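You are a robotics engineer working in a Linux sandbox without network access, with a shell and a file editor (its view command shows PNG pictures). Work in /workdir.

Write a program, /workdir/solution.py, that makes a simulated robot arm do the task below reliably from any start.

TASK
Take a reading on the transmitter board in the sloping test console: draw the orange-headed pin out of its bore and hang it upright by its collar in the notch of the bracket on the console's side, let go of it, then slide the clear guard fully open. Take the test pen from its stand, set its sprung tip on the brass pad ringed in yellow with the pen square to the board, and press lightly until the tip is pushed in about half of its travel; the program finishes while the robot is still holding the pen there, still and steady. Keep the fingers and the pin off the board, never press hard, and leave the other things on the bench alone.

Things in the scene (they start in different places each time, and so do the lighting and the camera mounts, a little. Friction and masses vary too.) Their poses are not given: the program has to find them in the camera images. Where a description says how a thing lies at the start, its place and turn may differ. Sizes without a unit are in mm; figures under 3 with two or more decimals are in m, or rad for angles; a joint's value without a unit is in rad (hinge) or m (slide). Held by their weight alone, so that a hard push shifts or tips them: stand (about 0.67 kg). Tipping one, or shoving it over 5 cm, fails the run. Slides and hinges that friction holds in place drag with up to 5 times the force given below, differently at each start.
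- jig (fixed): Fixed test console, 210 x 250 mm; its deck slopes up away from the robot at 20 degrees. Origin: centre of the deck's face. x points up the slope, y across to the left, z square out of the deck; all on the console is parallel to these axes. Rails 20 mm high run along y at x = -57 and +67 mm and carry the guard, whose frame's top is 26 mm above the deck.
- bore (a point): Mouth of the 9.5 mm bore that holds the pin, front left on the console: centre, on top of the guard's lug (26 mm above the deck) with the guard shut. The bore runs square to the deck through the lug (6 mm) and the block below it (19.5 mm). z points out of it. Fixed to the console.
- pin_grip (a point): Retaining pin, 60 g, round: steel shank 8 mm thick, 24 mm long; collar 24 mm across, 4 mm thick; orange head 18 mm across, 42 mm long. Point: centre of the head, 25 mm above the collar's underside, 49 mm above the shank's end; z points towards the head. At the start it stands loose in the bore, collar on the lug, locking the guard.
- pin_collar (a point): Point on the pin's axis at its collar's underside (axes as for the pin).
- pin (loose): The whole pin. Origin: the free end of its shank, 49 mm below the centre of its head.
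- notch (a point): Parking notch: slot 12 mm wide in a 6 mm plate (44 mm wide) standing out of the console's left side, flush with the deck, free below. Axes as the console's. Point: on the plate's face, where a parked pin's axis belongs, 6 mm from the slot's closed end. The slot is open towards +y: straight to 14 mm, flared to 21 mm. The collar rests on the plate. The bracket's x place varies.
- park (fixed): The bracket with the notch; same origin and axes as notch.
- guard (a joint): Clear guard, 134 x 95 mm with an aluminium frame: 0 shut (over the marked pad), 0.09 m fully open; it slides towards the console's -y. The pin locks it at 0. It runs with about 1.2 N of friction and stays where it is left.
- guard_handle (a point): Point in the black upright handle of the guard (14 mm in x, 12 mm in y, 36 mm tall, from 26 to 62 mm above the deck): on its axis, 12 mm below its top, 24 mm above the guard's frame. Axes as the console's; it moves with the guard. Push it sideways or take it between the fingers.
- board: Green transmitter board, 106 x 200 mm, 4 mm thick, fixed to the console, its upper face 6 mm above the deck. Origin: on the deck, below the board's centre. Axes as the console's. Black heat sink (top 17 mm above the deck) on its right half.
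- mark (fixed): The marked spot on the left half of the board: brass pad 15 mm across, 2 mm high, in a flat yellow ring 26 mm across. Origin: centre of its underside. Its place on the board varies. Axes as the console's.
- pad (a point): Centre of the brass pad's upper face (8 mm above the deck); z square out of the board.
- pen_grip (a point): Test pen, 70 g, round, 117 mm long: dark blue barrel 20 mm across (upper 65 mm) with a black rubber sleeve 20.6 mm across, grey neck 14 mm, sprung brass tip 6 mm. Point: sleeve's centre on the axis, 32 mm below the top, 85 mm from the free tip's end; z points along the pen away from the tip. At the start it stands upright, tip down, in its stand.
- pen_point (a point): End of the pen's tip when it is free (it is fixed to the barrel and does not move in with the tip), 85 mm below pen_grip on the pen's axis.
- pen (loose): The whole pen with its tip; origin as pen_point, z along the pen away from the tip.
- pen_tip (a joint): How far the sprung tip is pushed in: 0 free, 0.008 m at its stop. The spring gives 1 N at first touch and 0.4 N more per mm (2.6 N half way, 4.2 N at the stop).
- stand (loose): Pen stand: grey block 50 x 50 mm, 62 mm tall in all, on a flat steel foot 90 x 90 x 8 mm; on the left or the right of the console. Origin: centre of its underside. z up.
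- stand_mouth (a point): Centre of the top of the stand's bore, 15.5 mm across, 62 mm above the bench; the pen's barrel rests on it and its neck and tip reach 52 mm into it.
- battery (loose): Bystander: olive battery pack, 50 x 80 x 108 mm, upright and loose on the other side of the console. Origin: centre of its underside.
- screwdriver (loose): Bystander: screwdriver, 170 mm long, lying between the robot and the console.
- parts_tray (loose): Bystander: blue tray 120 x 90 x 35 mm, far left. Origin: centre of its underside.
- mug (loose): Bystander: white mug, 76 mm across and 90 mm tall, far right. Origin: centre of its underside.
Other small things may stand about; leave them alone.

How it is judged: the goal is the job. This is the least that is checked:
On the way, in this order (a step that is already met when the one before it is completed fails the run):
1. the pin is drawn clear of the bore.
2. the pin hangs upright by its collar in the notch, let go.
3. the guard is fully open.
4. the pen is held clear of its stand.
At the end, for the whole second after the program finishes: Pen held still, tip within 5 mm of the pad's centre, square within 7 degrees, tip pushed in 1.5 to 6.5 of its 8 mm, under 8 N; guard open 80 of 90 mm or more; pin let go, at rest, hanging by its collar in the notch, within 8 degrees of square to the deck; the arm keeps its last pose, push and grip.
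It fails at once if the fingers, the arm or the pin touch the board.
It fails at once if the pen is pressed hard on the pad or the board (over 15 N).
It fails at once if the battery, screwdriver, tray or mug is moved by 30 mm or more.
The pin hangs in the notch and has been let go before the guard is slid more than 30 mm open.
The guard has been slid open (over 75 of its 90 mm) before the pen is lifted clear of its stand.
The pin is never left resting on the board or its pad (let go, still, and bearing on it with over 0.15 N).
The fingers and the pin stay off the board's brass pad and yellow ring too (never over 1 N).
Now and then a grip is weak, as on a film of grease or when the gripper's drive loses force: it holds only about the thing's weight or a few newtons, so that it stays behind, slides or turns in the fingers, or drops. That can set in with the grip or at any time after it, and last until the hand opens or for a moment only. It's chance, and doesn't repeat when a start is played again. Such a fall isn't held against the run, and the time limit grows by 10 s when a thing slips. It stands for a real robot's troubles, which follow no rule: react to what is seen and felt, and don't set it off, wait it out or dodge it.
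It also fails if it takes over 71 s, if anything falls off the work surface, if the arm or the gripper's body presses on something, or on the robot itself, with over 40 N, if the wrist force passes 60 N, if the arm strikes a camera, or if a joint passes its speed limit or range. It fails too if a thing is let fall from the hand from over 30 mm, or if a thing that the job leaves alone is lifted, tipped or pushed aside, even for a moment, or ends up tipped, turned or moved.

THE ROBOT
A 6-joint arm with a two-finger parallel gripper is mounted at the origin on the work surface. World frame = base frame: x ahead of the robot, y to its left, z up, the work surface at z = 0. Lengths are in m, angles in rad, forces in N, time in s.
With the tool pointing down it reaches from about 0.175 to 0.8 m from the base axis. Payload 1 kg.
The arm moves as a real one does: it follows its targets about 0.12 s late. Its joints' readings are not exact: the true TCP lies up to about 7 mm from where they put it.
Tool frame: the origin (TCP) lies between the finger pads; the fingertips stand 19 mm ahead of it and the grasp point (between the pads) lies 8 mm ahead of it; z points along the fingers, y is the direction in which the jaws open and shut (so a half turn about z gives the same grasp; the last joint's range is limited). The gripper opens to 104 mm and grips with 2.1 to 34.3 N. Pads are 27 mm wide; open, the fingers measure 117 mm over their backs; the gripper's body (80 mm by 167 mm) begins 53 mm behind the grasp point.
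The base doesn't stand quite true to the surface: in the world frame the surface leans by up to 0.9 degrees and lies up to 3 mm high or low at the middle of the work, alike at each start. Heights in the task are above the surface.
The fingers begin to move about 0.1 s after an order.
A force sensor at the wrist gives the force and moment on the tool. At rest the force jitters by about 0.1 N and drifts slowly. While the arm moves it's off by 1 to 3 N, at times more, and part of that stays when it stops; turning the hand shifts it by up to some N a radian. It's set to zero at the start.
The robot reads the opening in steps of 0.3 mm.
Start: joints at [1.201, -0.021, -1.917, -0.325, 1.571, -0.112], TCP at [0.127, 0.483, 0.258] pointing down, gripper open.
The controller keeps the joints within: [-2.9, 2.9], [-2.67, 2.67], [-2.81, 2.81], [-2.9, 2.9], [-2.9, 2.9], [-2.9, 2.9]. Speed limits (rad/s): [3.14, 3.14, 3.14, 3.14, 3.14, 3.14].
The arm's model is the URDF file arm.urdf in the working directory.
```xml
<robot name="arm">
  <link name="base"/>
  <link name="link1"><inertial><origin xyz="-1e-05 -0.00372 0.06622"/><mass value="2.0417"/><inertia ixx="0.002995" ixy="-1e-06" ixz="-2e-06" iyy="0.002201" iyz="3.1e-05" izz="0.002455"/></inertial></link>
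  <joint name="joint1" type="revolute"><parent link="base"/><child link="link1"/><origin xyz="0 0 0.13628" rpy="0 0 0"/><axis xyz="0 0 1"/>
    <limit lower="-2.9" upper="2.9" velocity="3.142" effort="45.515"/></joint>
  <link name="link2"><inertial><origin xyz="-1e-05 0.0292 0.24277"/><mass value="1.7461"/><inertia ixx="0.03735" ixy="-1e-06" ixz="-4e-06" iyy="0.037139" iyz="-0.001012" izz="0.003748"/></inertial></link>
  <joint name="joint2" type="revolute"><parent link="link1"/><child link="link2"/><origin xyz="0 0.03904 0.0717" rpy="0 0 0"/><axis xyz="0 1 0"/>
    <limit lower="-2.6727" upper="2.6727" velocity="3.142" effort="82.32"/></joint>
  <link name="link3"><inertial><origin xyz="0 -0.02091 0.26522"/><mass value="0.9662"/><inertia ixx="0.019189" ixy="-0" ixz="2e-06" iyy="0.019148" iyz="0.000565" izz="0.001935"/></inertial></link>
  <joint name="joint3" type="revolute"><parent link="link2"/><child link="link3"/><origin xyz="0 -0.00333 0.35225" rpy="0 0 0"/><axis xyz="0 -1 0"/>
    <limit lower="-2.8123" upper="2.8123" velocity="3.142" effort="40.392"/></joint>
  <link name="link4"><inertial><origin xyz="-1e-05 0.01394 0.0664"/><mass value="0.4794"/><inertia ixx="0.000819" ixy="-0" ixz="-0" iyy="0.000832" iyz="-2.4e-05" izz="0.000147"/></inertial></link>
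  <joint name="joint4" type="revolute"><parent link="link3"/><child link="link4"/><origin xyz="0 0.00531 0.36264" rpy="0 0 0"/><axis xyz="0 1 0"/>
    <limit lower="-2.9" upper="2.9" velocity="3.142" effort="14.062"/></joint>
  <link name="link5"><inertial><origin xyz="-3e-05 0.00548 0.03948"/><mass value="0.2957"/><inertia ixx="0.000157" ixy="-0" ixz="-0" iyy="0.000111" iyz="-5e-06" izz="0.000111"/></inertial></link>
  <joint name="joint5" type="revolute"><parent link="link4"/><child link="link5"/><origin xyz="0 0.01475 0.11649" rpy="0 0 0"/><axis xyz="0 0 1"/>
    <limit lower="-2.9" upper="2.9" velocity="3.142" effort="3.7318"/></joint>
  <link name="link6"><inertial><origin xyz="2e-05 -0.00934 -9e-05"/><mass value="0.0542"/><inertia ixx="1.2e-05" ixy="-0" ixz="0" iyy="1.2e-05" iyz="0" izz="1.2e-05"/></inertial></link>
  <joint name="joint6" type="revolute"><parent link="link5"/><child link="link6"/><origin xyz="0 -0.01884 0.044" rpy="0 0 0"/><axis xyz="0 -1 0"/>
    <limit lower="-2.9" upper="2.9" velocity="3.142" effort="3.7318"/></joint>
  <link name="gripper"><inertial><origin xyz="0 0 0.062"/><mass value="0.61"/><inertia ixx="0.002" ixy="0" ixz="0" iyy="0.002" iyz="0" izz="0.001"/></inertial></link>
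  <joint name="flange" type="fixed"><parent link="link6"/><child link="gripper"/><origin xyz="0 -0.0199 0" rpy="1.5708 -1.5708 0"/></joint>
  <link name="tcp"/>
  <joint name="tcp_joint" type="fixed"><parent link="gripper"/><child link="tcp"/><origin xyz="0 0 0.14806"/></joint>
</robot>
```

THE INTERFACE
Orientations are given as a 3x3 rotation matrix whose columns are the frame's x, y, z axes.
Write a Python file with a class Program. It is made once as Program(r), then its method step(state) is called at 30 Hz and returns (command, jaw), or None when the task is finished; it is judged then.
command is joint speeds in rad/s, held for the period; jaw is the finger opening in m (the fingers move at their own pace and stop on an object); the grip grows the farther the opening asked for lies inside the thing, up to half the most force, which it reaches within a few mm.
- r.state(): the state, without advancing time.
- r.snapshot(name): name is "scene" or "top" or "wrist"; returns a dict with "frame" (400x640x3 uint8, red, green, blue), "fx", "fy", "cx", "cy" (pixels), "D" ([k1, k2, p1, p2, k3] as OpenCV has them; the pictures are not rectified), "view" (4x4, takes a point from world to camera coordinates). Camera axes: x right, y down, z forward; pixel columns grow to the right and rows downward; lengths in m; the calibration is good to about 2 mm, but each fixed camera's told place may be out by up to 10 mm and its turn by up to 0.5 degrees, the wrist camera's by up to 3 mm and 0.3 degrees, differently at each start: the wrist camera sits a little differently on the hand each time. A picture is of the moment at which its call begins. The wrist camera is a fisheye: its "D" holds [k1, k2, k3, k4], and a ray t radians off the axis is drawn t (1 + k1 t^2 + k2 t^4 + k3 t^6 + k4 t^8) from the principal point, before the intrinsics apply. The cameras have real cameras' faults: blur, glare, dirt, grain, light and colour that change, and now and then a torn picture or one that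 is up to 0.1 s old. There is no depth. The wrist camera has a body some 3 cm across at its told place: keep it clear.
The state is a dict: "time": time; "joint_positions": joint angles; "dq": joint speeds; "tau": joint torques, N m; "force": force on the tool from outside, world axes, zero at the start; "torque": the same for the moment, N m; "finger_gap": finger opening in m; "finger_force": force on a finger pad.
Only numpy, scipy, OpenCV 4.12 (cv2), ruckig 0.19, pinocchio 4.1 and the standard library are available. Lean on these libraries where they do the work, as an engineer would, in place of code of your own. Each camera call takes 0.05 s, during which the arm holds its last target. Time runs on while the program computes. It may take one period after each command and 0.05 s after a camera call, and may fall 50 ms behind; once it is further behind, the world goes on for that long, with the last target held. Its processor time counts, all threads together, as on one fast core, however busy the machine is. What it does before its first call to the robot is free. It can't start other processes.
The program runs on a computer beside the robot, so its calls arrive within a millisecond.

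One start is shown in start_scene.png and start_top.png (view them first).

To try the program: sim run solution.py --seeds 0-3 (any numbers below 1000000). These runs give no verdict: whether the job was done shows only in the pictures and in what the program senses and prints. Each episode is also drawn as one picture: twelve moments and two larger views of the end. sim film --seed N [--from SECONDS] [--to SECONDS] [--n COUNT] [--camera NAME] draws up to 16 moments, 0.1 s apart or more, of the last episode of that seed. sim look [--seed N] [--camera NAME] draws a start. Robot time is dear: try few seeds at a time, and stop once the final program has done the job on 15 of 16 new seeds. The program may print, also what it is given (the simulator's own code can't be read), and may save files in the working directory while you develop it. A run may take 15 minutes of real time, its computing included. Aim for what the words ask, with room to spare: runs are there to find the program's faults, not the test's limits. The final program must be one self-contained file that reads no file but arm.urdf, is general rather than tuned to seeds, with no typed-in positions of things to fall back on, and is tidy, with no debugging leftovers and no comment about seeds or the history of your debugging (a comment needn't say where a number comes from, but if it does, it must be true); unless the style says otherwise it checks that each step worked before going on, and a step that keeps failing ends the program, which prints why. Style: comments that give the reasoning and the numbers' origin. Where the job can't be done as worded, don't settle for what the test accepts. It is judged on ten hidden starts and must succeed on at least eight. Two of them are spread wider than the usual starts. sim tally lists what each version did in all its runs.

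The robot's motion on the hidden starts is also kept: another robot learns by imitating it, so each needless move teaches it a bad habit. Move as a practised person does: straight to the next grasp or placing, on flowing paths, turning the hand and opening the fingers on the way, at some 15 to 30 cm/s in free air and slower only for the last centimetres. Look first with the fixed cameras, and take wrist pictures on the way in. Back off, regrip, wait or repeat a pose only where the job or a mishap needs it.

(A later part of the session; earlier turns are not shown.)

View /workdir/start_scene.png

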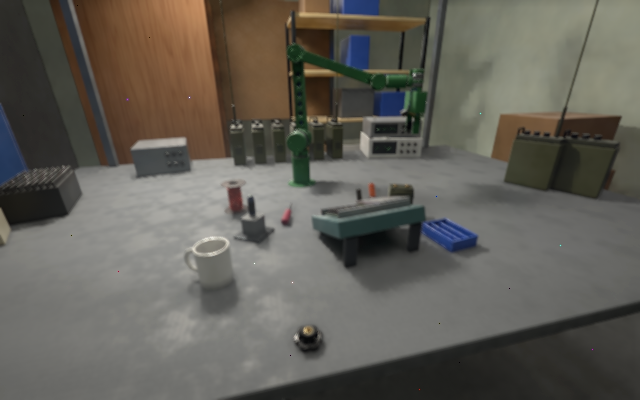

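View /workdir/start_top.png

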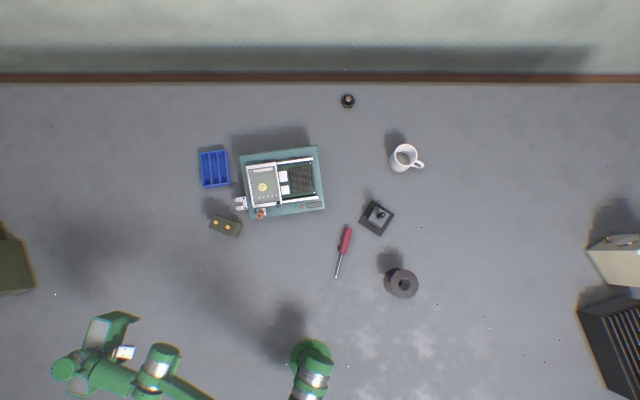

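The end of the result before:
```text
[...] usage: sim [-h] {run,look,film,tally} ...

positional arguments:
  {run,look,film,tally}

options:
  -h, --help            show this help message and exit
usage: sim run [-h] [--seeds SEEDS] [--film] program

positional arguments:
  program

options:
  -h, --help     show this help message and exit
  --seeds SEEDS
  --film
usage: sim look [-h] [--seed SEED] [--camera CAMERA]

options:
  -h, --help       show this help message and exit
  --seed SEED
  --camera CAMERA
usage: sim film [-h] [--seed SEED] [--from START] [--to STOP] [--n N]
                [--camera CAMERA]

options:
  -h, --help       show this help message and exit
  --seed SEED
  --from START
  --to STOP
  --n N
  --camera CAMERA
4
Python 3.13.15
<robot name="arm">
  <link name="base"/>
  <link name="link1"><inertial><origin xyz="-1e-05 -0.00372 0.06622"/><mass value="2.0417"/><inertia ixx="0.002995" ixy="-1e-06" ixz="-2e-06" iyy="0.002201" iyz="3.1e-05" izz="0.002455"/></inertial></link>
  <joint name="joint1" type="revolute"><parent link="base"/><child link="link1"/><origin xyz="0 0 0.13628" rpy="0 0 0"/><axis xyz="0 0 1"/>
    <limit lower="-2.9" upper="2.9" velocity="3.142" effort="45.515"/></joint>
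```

```bash
cd /workdir; for s in 0 1 2 3 4 5; do sim look --seed $s --camera top; done; sim look --seed 0 --camera wrist; sim look --seed 0; ls pics; sim tally; python -c "import cv2,ruckig,pinocchio,scipy,numpy;print(cv2.__version__,scipy.__version__,numpy.__version__)"; pip list 2>/dev/null
```

```text
picture: /workdir/pics/look_1.png
picture: /workdir/pics/look_2.png
picture: /workdir/pics/look_3.png
picture: /workdir/pics/look_4.png
picture: /workdir/pics/look_5.png
picture: /workdir/pics/look_6.png
picture: /workdir/pics/look_7.png
picture: /workdir/pics/look_8.png
look_1.png
look_2.png
look_3.png
look_4.png
look_5.png
look_6.png
look_7.png
look_8.png
no runs yet
4.12.0 1.16.1 2.3.5
```

```bash
cd /workdir; mkdir -p dev; for s in 6 7 8 9 10 11; do sim look --seed $s --camera top; done; python -c "
import cv2,numpy as np
im=[cv2.imread(f'pics/look_{i}.png') for i in [1,2,3,4,5,6,9,10,11,12,13,14]]
print(im[0].shape)
cv2.imwrite('dev/m.png',np.vstack([np.hstack(im[i*3:i*3+3]) for i in range(4)]))
"
```

View /workdir/dev/m.png

View /workdir/pics/look_7.png

```text
picture: /workdir/pics/look_9.png
picture: /workdir/pics/look_10.png
picture: /workdir/pics/look_11.png
picture: /workdir/pics/look_12.png
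picture: /workdir/pics/look_13.png
picture: /workdir/pics/look_14.png
(400, 640, 3)
```

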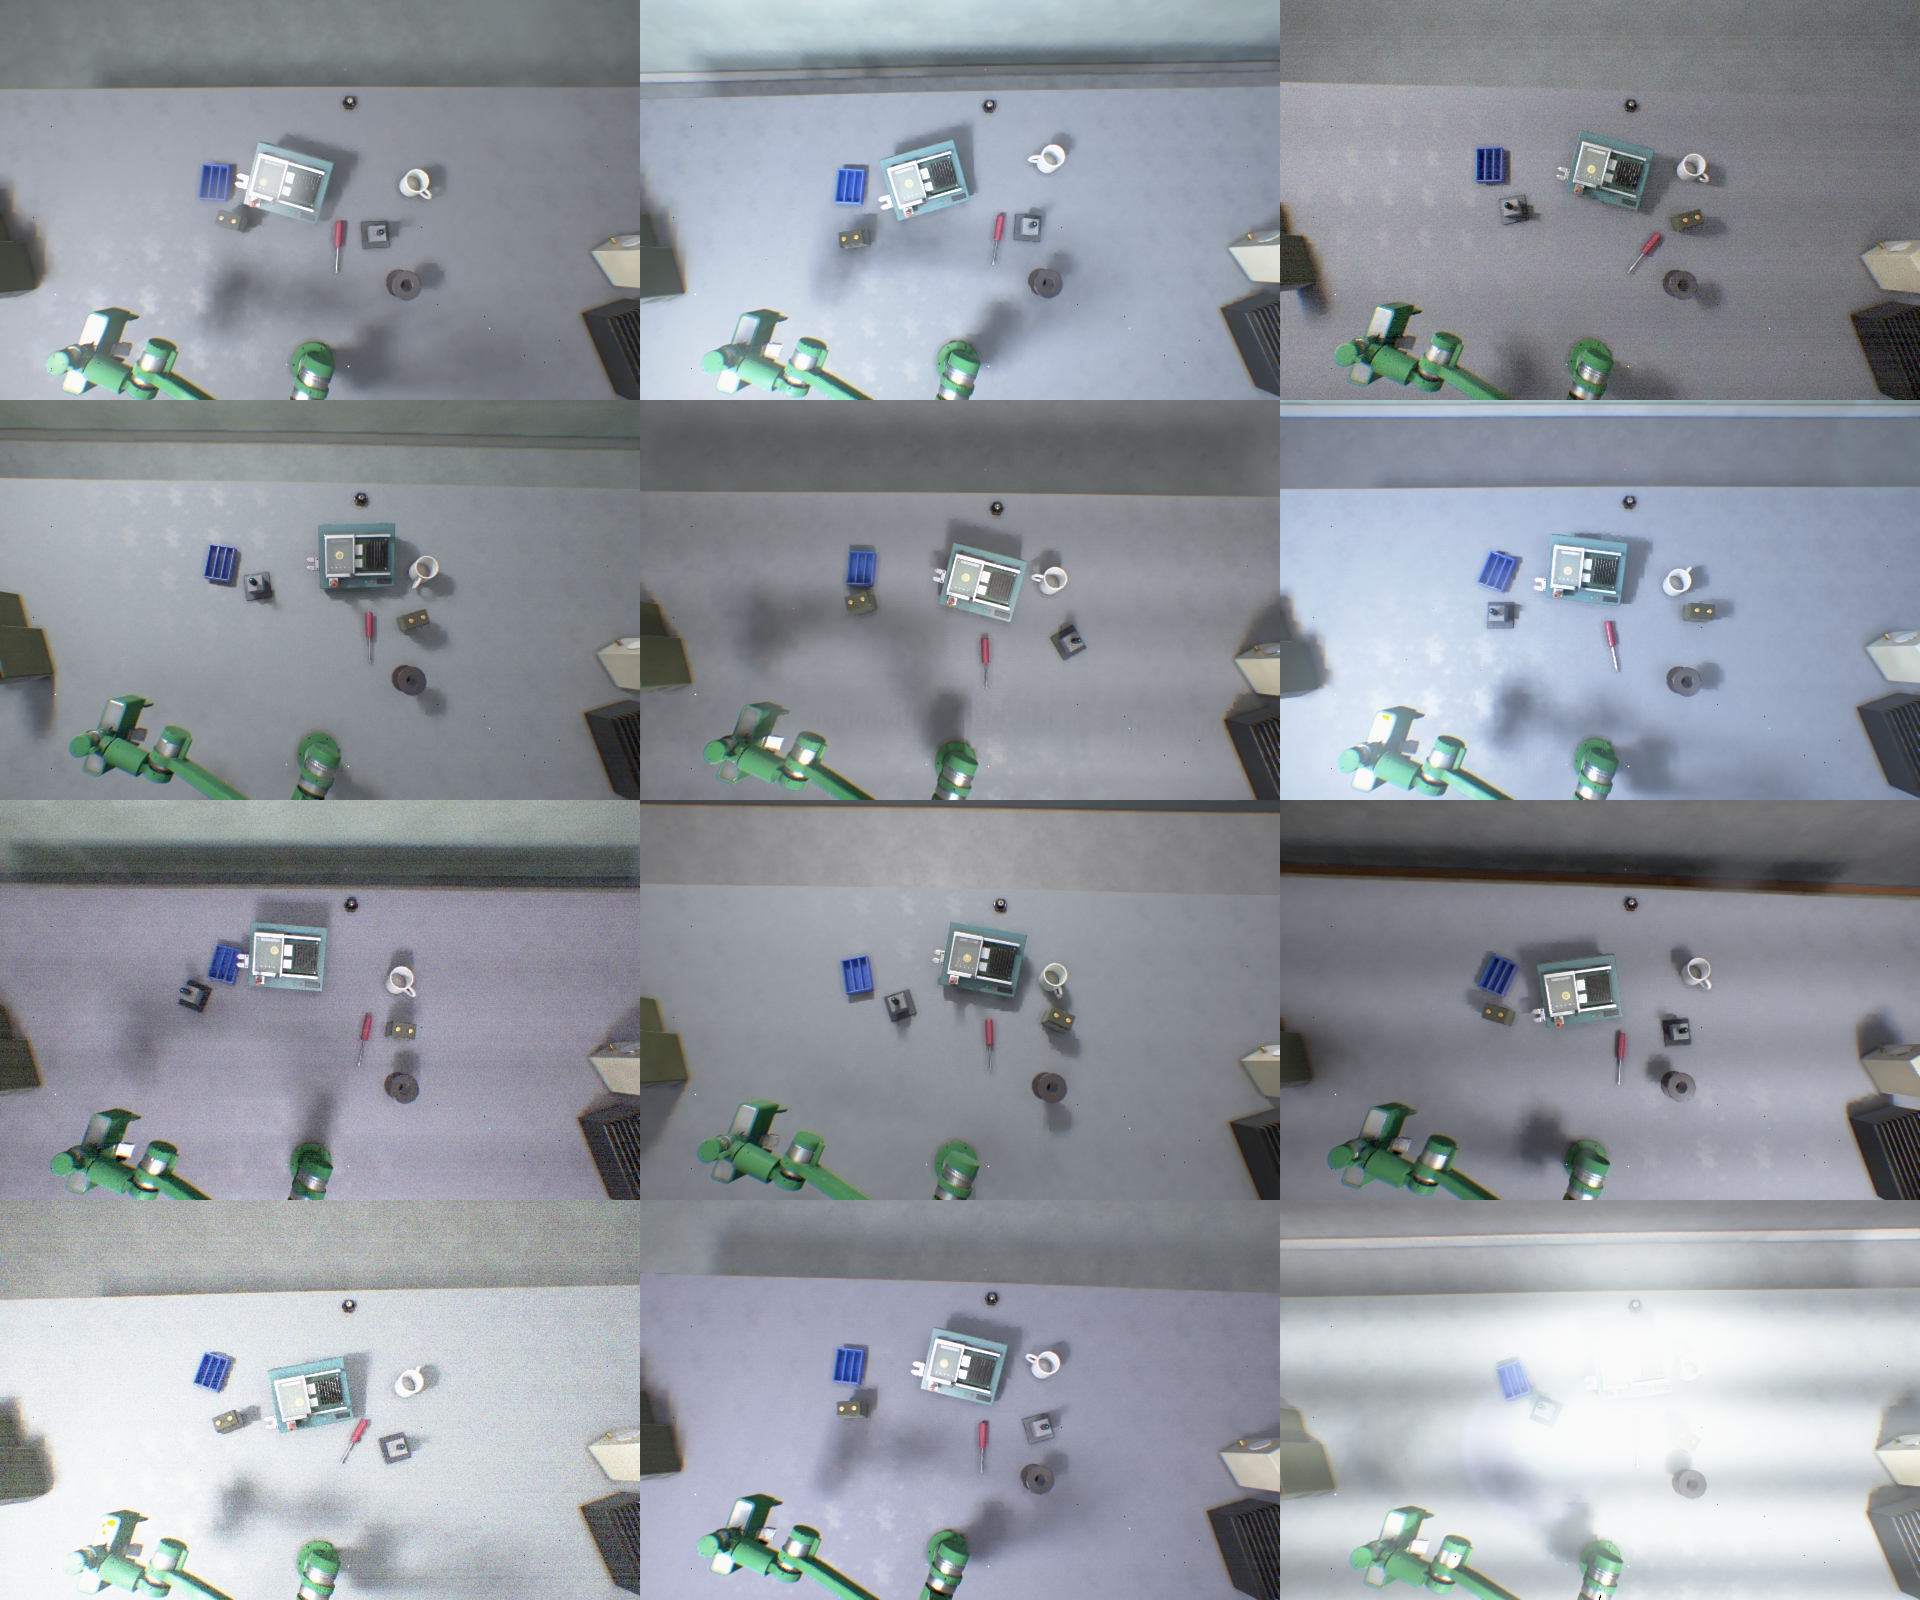

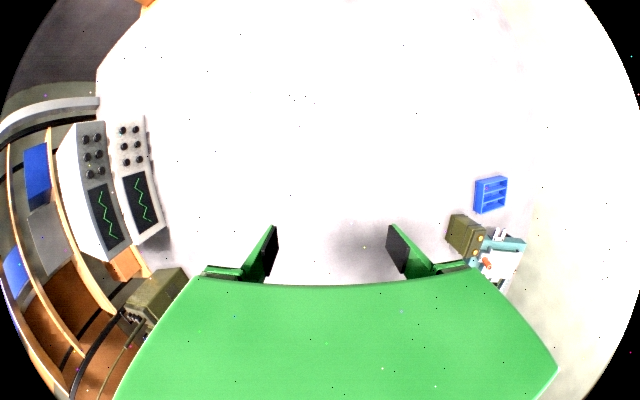

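```bash
cd /workdir; mkdir -p dev/d; cat > dev/probe0.py <<'E'
import numpy as np, pickle, time, os
class Program:
    def __init__(s,r):
        s.r=r; s.k=0; s.out=[]
    def step(s,st):
        if s.k==0: print(st, os.getcwd(), [a for a in dir(s.r) if not a.startswith('_')])
        if s.k<4:
            for n in ['top','scene','wrist']:
                d=s.r.snapshot(n); d['name']=n; d['st']=s.r.state(); s.out.append(d)
                if s.k==0: print(n,{k:v for k,v in d.items() if k not in('frame','st')})
            s.k+=1
            return np.zeros(6),0.104
        pickle.dump(s.out,open('dev/d/p0_%d.pkl'%(time.time()*1000),'wb'))
        return None
E
sim run dev/probe0.py --seeds 0; sim run dev/probe0.py --seeds 11 | tail -3; ls dev/d
```

```text
seed 0: ran (2.03 s)
  peaks (forces smoothed over 0.04 s; joint_speed as a share of its limit): {'wrist_N': 0.01, 'joint_speed': 0.0}
  printed:
    {'time': 0.0, 'joint_positions': array([ 1.19908741, -0.0205667 , -1.91655221, -0.32009779,  1.56910191,
           -0.11196579]), 'dq': array([ 0.0004685 , -0.00053982, -0.00087208, -0.00090942, -0.0012308 ,
           -0.0004048 ]), 'tau': array([  0.10453214, -10.49518128,  10.12440048,  -1.8678069 ,
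             0.01510428,   0.01058845]), 'force': array([0., 0., 0.]), 'torque': array([-4.62620944e-05, -6.50922448e-04,  3.93749758e-04]), 'finger_force': 0.0, 'finger_gap': 0.103834} /workdir ['IKError', 'snapshot', 'state']
    top {'fx': 361.48333333333335, 'fy': 361.06666666666666, 'cx': 319.04166666666663, 'cy': 198.56666666666666, 'D': array([-0.05472,  0.0615 ,  0.0004 ,  0.00075, -0.02051]), 'view': array([[-0.010178  , -0.99993227,  0.00564526, -0.01871626],
           [-0.98529008,  0.00906554, -0.17064957,  0.53313605],
           [ 0.17058683, -0.00729909, -0.98531561,  1.14421842],
           [ 0.        ,  0.        ,  0.        ,  1.        ]]), 'name': 'top'}
    scene {'fx': 273.29629629629625, 'fy': 273.29629629629625, 'cx': 319.5, 'cy': 199.5, 'D': array([-0.0058,  0.0002,  0.    ,  0.    ,  0.    ]), 'view': array([[ 0.26654001,  0.96380961,  0.00524068, -0.12700072],
           [ 0.42234566, -0.11190802, -0.89950027, -0.13578624],
           [-0.86636053,  0.24196619, -0.43688877,  1.2821579 ],
           [ 0.        ,  0.        ,  0.        ,  1.        ]]), 'name': 'scene'}
    wrist {'fx': 179.71999999999997, 'fy': 179.71999999999997, 'cx': 319.76666666666665, 'cy': 199.10666666666668, 'D': array([ 0.07221, -0.02775,  0.00276, -0.00039]), 'view': array([[ 0.96655336, -0.25645801,  0.00197468,  0.00950663],
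           [-0.24424738, -0.91813046,  0.31205717,  0.4321705 ],
           [-0.07821654, -0.30210221, -0.95006127,  0.54647469],
           [ 0.        ,  0.        ,  0.        ,  1.        ]]), 'name': 'wrist'}
seed 0 drawn, picture: /workdir/pics/film_1_0.png
1 run
           [ 0.        ,  0.        ,  0.        ,  1.        ]]), 'name': 'wrist'}
seed 11 drawn, picture: /workdir/pics/film_2_11.png
1 run
p0_1799219792325.pkl
p0_1799219816433.pkl
```

```bash
cd /workdir; cat > dev/a.py <<'E'
import pickle,glob,cv2,numpy as np,pinocchio as pin
np.set_printoptions(precision=4,suppress=True)
m=pin.buildModelFromUrdf('arm.urdf');da=m.createData();f=m.getFrameId('tcp')
for k,fn in enumerate(sorted(glob.glob('dev/d/p0*'))):
    o=pickle.load(open(fn,'rb'))
    cv2.imwrite(f'dev/m{k}.png',np.vstack([np.hstack([d['frame'][...,::-1] for d in o[i*3:i*3+3]]) for i in range(4)]))
    for d in o[:3]:
        T=np.linalg.inv(d['view']); print(d['name'],T[:3,3],d['st']['time'])
    pin.framesForwardKinematics(m,da,d['st']['joint_positions']);H=da.oMf[f].homogeneous
    print(H);print(np.linalg.inv(H)@T)
E
python dev/a.py
```

View /workdir/dev/m1.png

View /workdir/pics/film_1_0.png

```text
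top [ 0.3299 -0.0152  1.2185] 0.05
scene [ 1.202  -0.203   0.4387] 0.1
wrist [0.1391 0.5643 0.3843] 0.15
[[ 0.2568  0.9665 -0.0003  0.1285]
 [ 0.9664 -0.2568 -0.0053  0.4822]
 [-0.0052  0.0011 -1.      0.2567]
 [ 0.      0.      0.      1.    ]]
[[ 0.0004 -0.9517 -0.3071  0.0814]
 [ 1.      0.0001  0.0009 -0.0107]
 [-0.0009 -0.3071  0.9517 -0.128 ]
 [ 0.      0.      0.      1.    ]]
top [ 0.3141 -0.0125  1.2485] 0.05
scene [ 1.1961 -0.1856  0.4206] 0.1
wrist [0.1391 0.5643 0.3843] 0.15
[[ 0.2568  0.9665 -0.0003  0.1285]
 [ 0.9664 -0.2568 -0.0053  0.4822]
 [-0.0052  0.0011 -1.      0.2567]
 [ 0.      0.      0.      1.    ]]
[[ 0.0004 -0.9517 -0.3071  0.0814]
 [ 1.      0.0001  0.0009 -0.0107]
 [-0.0009 -0.3071  0.9517 -0.128 ]
 [ 0.      0.      0.      1.    ]]
```

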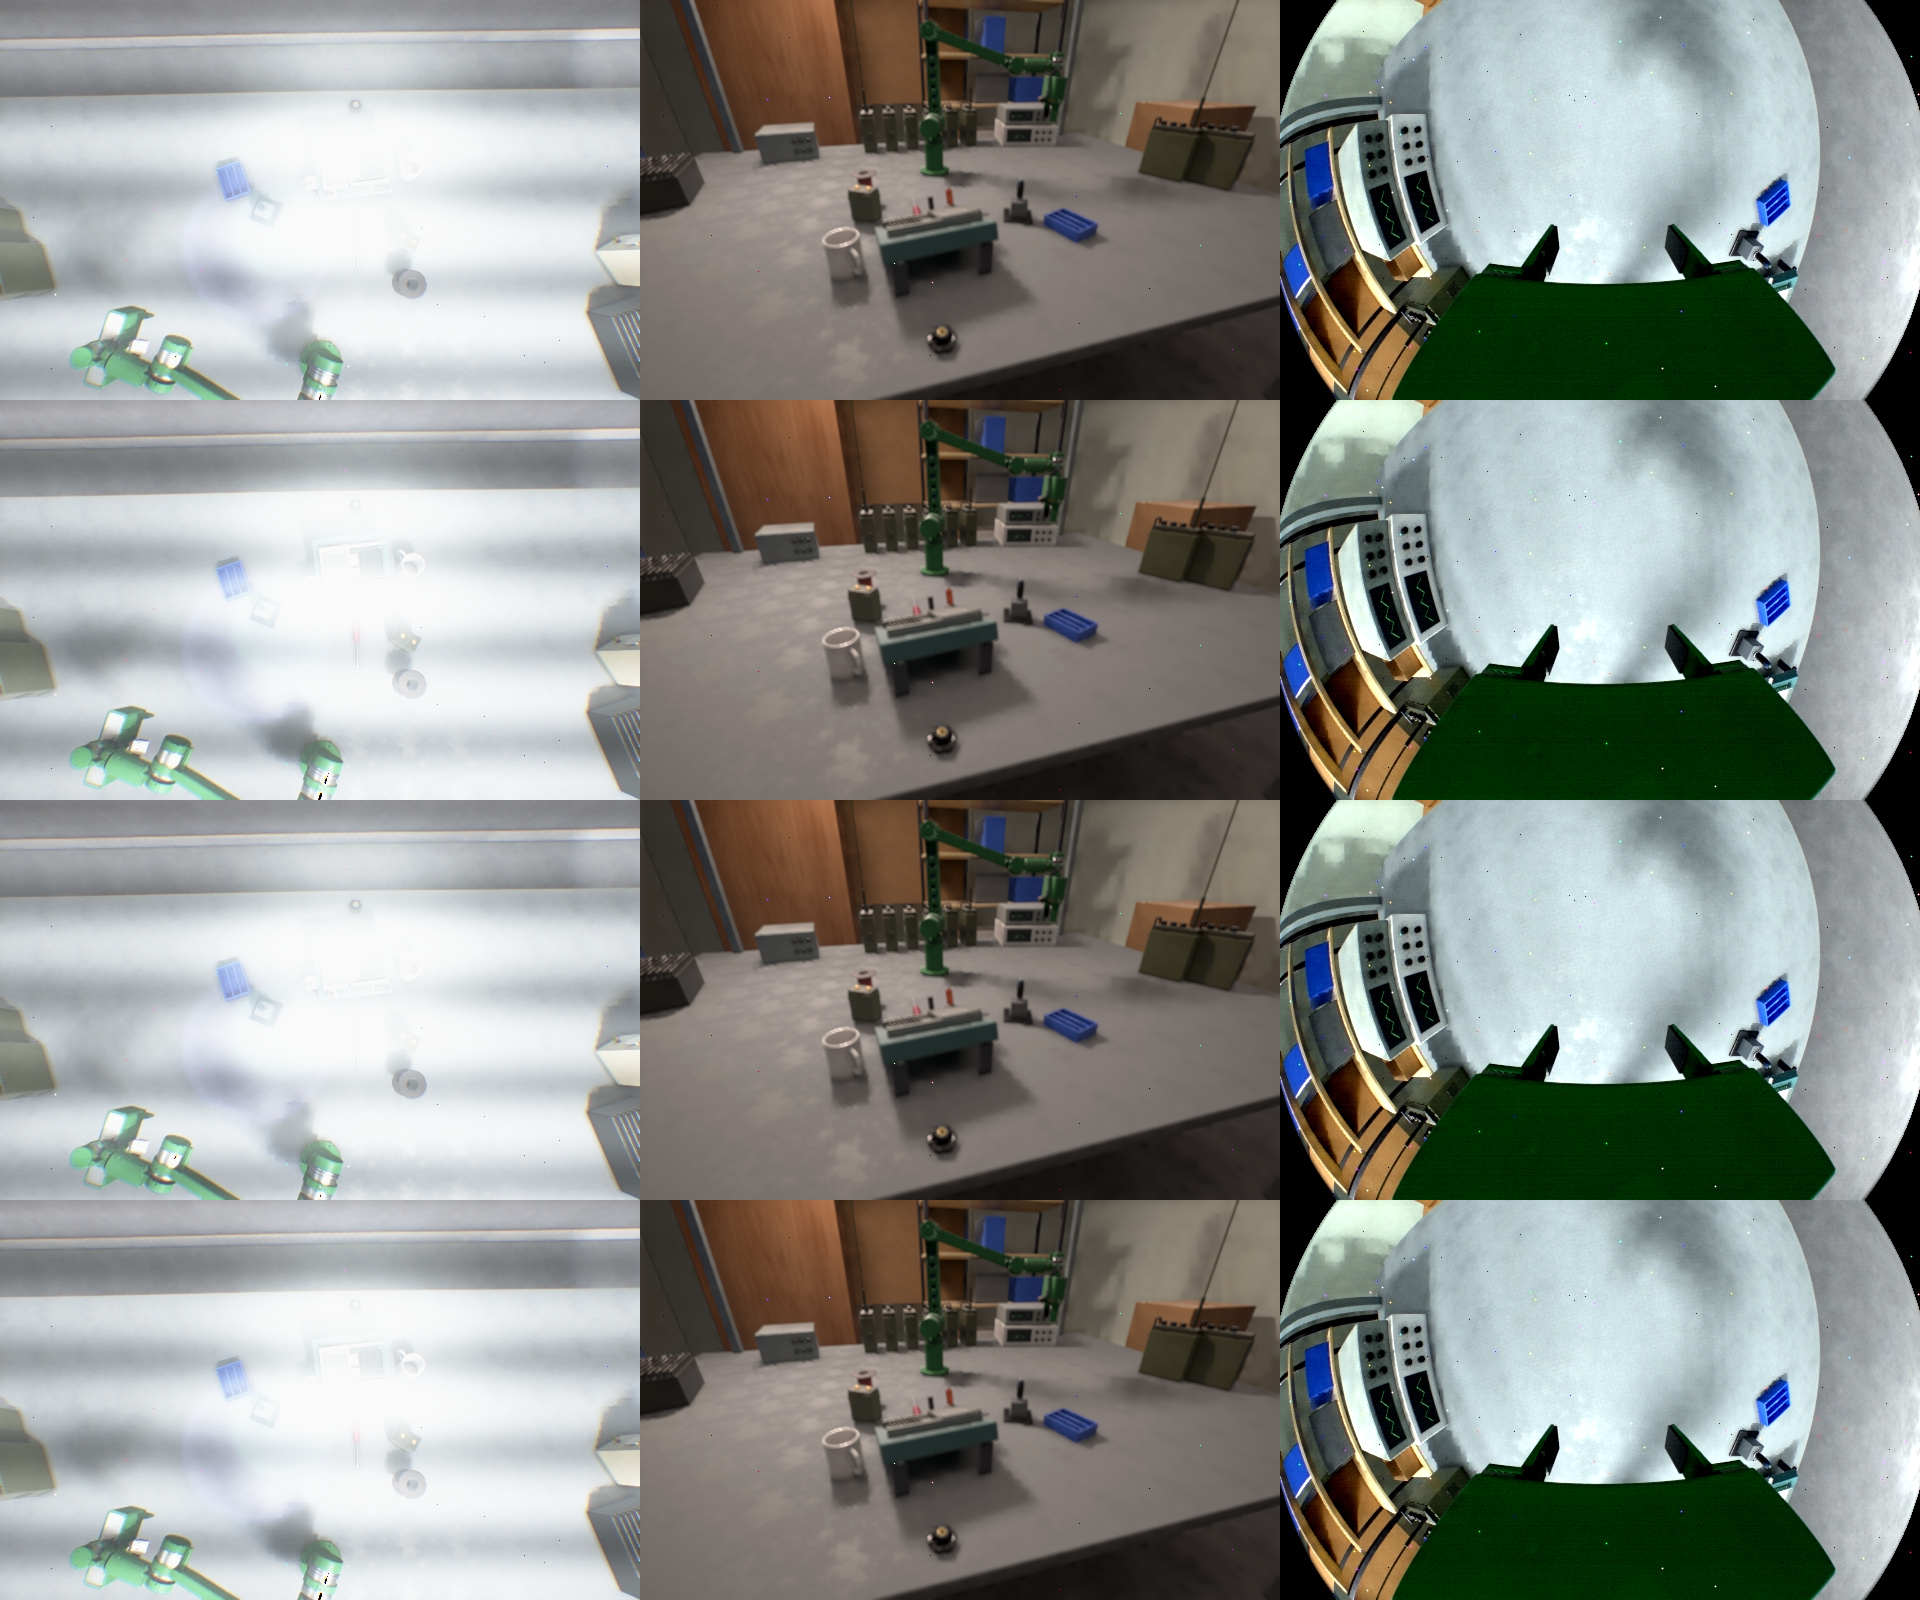

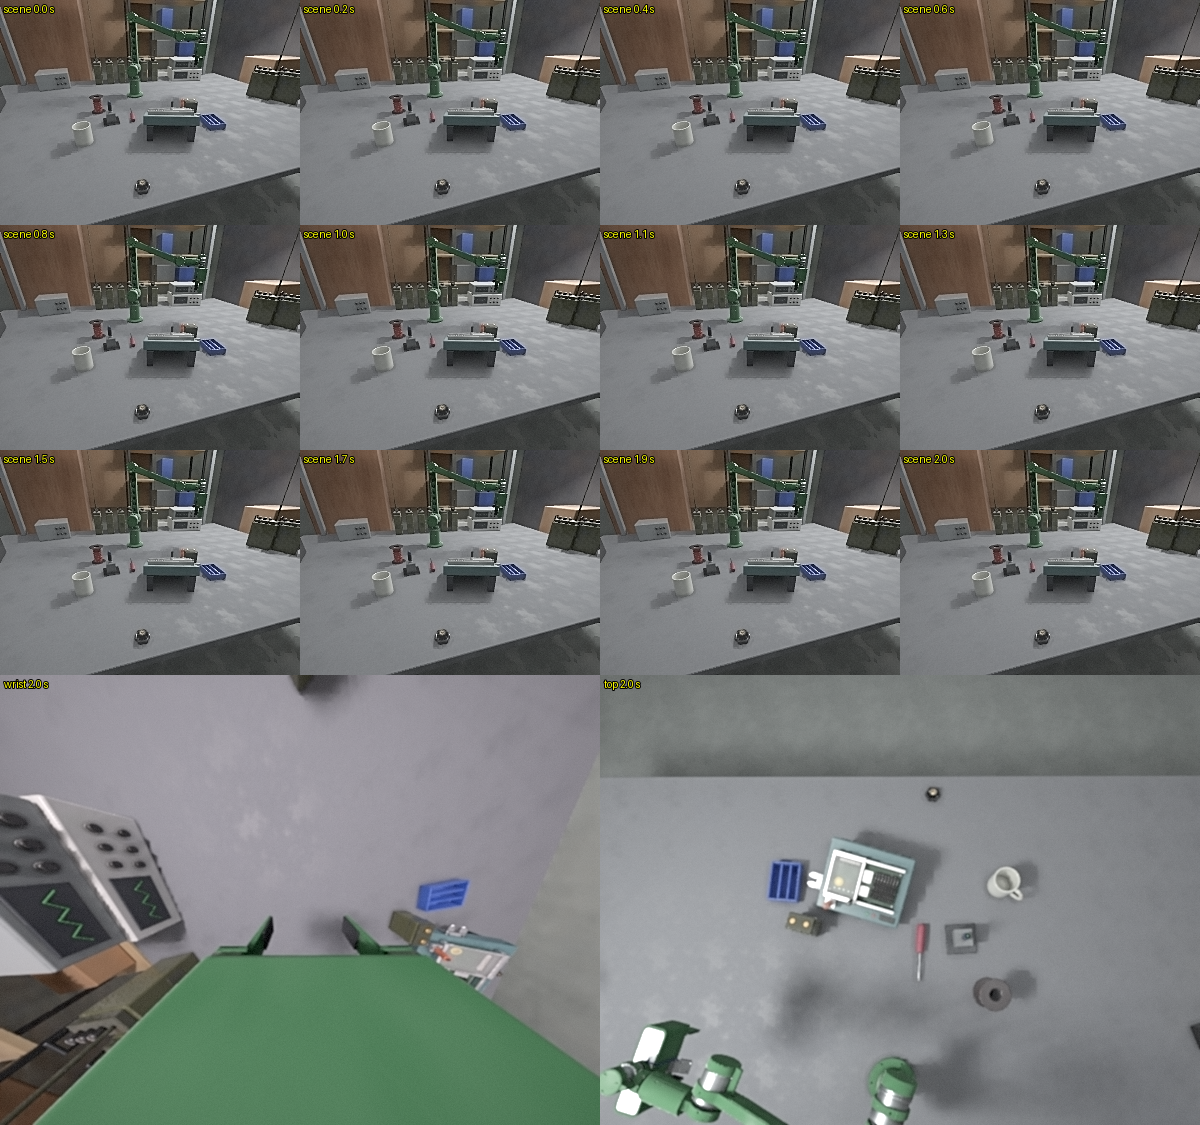

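```bash
cd /workdir; cat > dev/b.py <<'E'
import pickle,glob,cv2,numpy as np
o=pickle.load(open(sorted(glob.glob('dev/d/p0*'))[0],'rb'))
t=np.mean([d['frame'] for d in o[0::3]],0).astype('u1')[...,::-1]
s=np.mean([d['frame'] for d in o[1::3]],0).astype('u1')[...,::-1]
cv2.imwrite('dev/m.png',np.vstack([cv2.resize(t[130:260,190:430],None,fx=6,fy=6,interpolation=cv2.INTER_CUBIC),cv2.resize(s[160:280,220:460],None,fx=6,fy=6,interpolation=cv2.INTER_CUBIC)]))
def ray(d,u,v):
    K=np.array([[d['fx'],0,d['cx']],[0,d['fy'],d['cy']],[0,0,1]]);p=cv2.undistortPoints(np.array([[[u,v]]],float),K,d['D'])[0,0]
    T=np.linalg.inv(d['view']);return T[:3,3],T[:3,:3]@[*p,1]
for u,v,z in [(257,142,.125),(334,160,.125),(320,222,.053),(244,205,.053),(377,232,.1)]:
    c,r=ray(o[0],u,v);print(c+r*(z-c[2])/r[2])
E
python dev/b.py
```

View /workdir/dev/m.png

```text
[0.70284117 0.17112588 0.125     ]
[ 0.64149488 -0.07136918  0.125     ]
[ 0.45461434 -0.02614385  0.053     ]
[0.51262131 0.22155866 0.053     ]
[ 0.41668555 -0.20193886  0.1       ]
```

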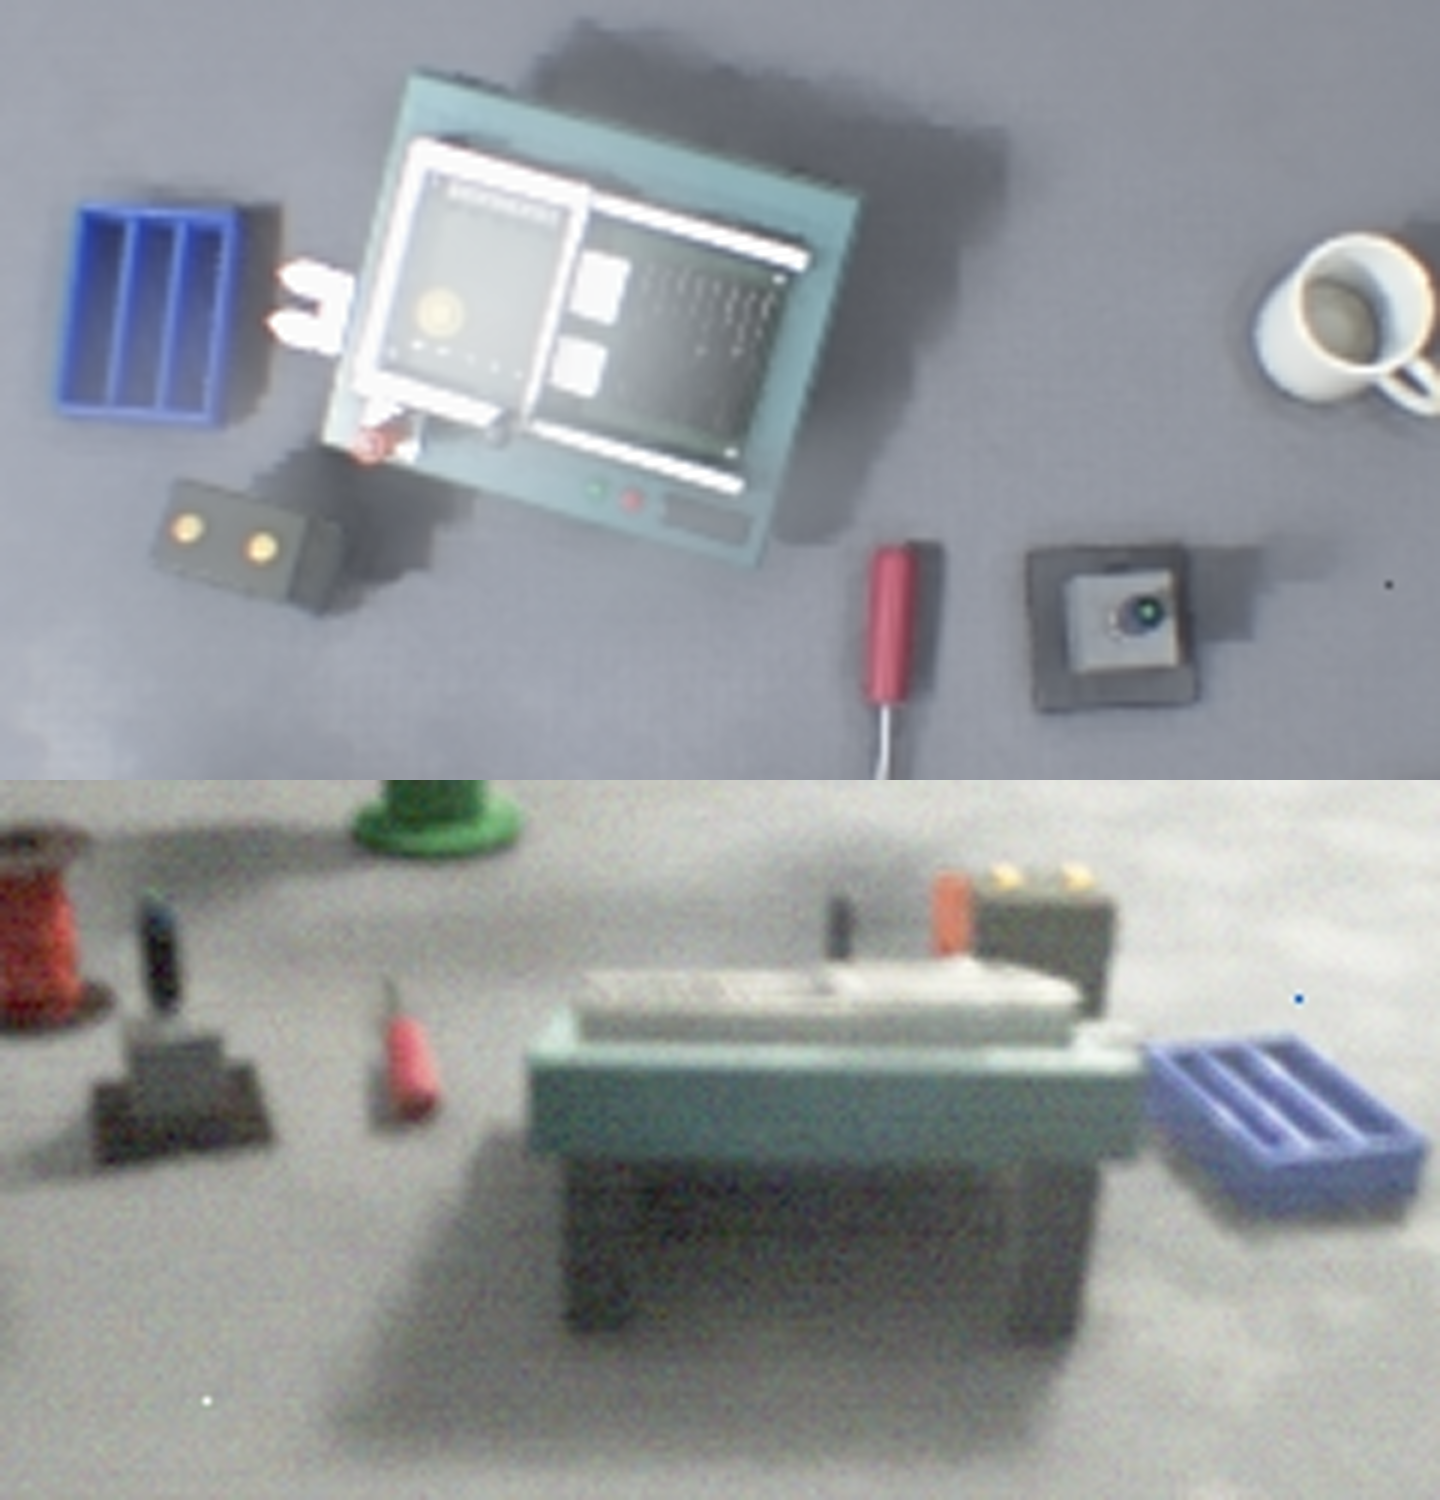

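```bash
cd /workdir; cat > dev/probe1.py <<'E'
import numpy as np, pickle, time, pinocchio as pin
from scipy.spatial.transform import Rotation as Ro
m=pin.buildModelFromUrdf('arm.urdf');da=m.createData();F=m.getFrameId('tcp')
def fk(q):
    pin.framesForwardKinematics(m,da,q);return da.oMf[F].homogeneous.copy()
def ik(p,R,q):
    q=q.copy()
    for i in range(200):
        H=fk(q);e=np.r_[p-H[:3,3],pin.log3(R@H[:3,:3].T)]
        if np.linalg.norm(e)<1e-6:break
        J=pin.computeFrameJacobian(m,da,q,F,pin.LOCAL_WORLD_ALIGNED)
        d=np.linalg.solve(J.T@J+1e-5*np.eye(6),J.T@e);q+=d*min(1,.2/abs(d).max())
    return q
C=np.array([.578,.074,.09]);RC=Ro.from_euler('ZY',[-13.5,-20],degrees=True).as_matrix()
FL=np.diag([1,-1,-1.])
def cp(x,y,z,e=(0,0,0)): return C+RC@[x,y,z], RC@FL@Ro.from_euler('xyz',e,degrees=True).as_matrix()
class Program:
    def __init__(s,r):
        s.r=r; s.out=[]; s.log=[]; s.g=s.run(); s.jaw=.104
    def step(s,st):
        s.st=st
        try: c=next(s.g)
        except StopIteration:
            pickle.dump((s.out,s.log),open('dev/d/p1.pkl','wb'));return None
        s.log.append((st,c,s.q.copy(),s.jaw)); s.q=s.q+c/30
        return c,s.jaw
    def snap(s,n='wrist',tag=''):
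        st=s.r.state();d=s.r.snapshot(n); d['name']=n; d['st']=st; d['tag']=tag; s.out.append(d)
    def go(s,p,R,T=1.2,snaps=()):
        q0=s.q.copy();q1=ik(p,R,q0);n=int(T*30)
        for i in range(1,n+1):
            u=i/n;u=u**3*(10-15*u+6*u*u)
            if i in snaps: s.snap(tag='mov')
            yield (q0+(q1-q0)*u-s.q)*30
        for i in range(12): yield np.zeros(6)
        s.snap(); yield np.zeros(6); s.snap()
    def run(s):
        s.q=s.st['joint_positions'].copy()
        s.snap('top');s.snap('scene');s.snap()
        yield from s.go(*cp(-.08,.08,.19),2.2,(30,40,50))
        s.jaw=.04
        yield from s.go(*cp(-.08,.08,.12))
        yield from s.go(*cp(-.08,.0,.11))
        s.jaw=.018
        yield from s.go(*cp(-.08,-.08,.11))
        s.jaw=0
        yield from s.go(*cp(.0,0,.11))
        s.jaw=.104
        yield from s.go(*cp(-.12,.15,.13,(0,0,-0)))
        yield from s.go(*cp(-.03,.05,.14,(0,0,90)),2)
        yield from s.go(*cp(-.06,.05,.13,(0,35,0)),2)
        s.snap('scene')
        yield from s.go(np.array([.417,-.202,.25]),FL,2)
        s.jaw=.04
        yield from s.go(np.array([.417,-.202,.17]),FL)
        s.snap('scene');s.snap('top')
E
sim run dev/probe1.py --seeds 0; cat > dev/c.py <<'E'
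import pickle,cv2,numpy as np
o,log=pickle.load(open('dev/d/p1.pkl','rb'))
for i,d in enumerate(o): print(i,d['name'],d['tag'],round(d['st']['time'],2),d['st']['finger_gap'],d['st']['force'].round(2))
idx=[3,5,6,8,10,12,14,16,18,20,23,25]
im=[o[i]['frame'][...,::-1] for i in idx]
cv2.imwrite('dev/m.png',np.vstack([np.hstack(im[i*3:i*3+3]) for i in range(4)]))
E
python dev/c.py
```

View /workdir/dev/m.png

```text
seed 0: ran (22.48 s)
  peaks (forces smoothed over 0.04 s; joint_speed as a share of its limit): {'wrist_N': 2.37, 'joint_speed': 0.52}
seed 0 drawn, picture: /workdir/pics/film_3_0.png
1 run
0 top  0.0 0.103834 [0. 0. 0.]
1 scene  0.05 0.103834 [ 0.   -0.02  0.02]
2 wrist  0.1 0.103834 [-0.01 -0.11  0.05]
3 wrist mov 1.12 0.103834 [-0.24  0.76  0.17]
4 wrist mov 1.5 0.103834 [1.56 0.58 0.19]
5 wrist mov 1.88 0.103834 [ 2.13 -2.33  0.17]
6 wrist  2.9 0.103834 [ 1.5  -1.86  0.44]
7 wrist  2.98 0.103834 [ 1.38 -1.73  0.51]
8 wrist  4.63 0.040081 [ 1.33 -1.65  0.47]
9 wrist  4.72 0.040081 [ 1.26 -1.76  0.45]
10 wrist  6.37 0.040081 [ 1.24 -1.69  0.5 ]
11 wrist  6.45 0.040081 [ 1.25 -1.58  0.49]
12 wrist  8.1 0.018022999999999997 [ 1.6  -1.38  0.64]
13 wrist  8.18 0.018022999999999997 [ 1.49 -1.72  0.55]
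14 wrist  9.83 0.000538 [ 1.31 -2.14  0.75]
15 wrist  9.92 0.000538 [ 1.32 -1.82  0.64]
16 wrist  11.57 0.103834 [ 1.33 -1.92  0.64]
17 wrist  11.65 0.103834 [ 1.18 -1.46  0.86]
18 wrist  14.1 0.103834 [-0.78 -2.92  0.38]
19 wrist  14.18 0.103834 [-0.57 -3.02  0.19]
20 wrist  16.63 0.103834 [ 0.78 -1.71  1.49]
21 wrist  16.72 0.103834 [ 0.73 -1.36  1.6 ]
22 scene  16.77 0.103834 [ 0.67 -1.73  1.4 ]
23 wrist  19.22 0.103834 [ 1.41 -1.2   0.08]
24 wrist  19.3 0.103834 [ 1.21 -1.36  0.04]
25 wrist  20.95 0.040081 [ 1.45 -1.19  0.18]
26 wrist  21.03 0.040081 [ 1.47 -1.27  0.08]
27 scene  21.08 0.040081 [ 1.41 -1.43  0.02]
28 top  21.13 0.040081 [ 1.45 -1.27 -0.05]
```

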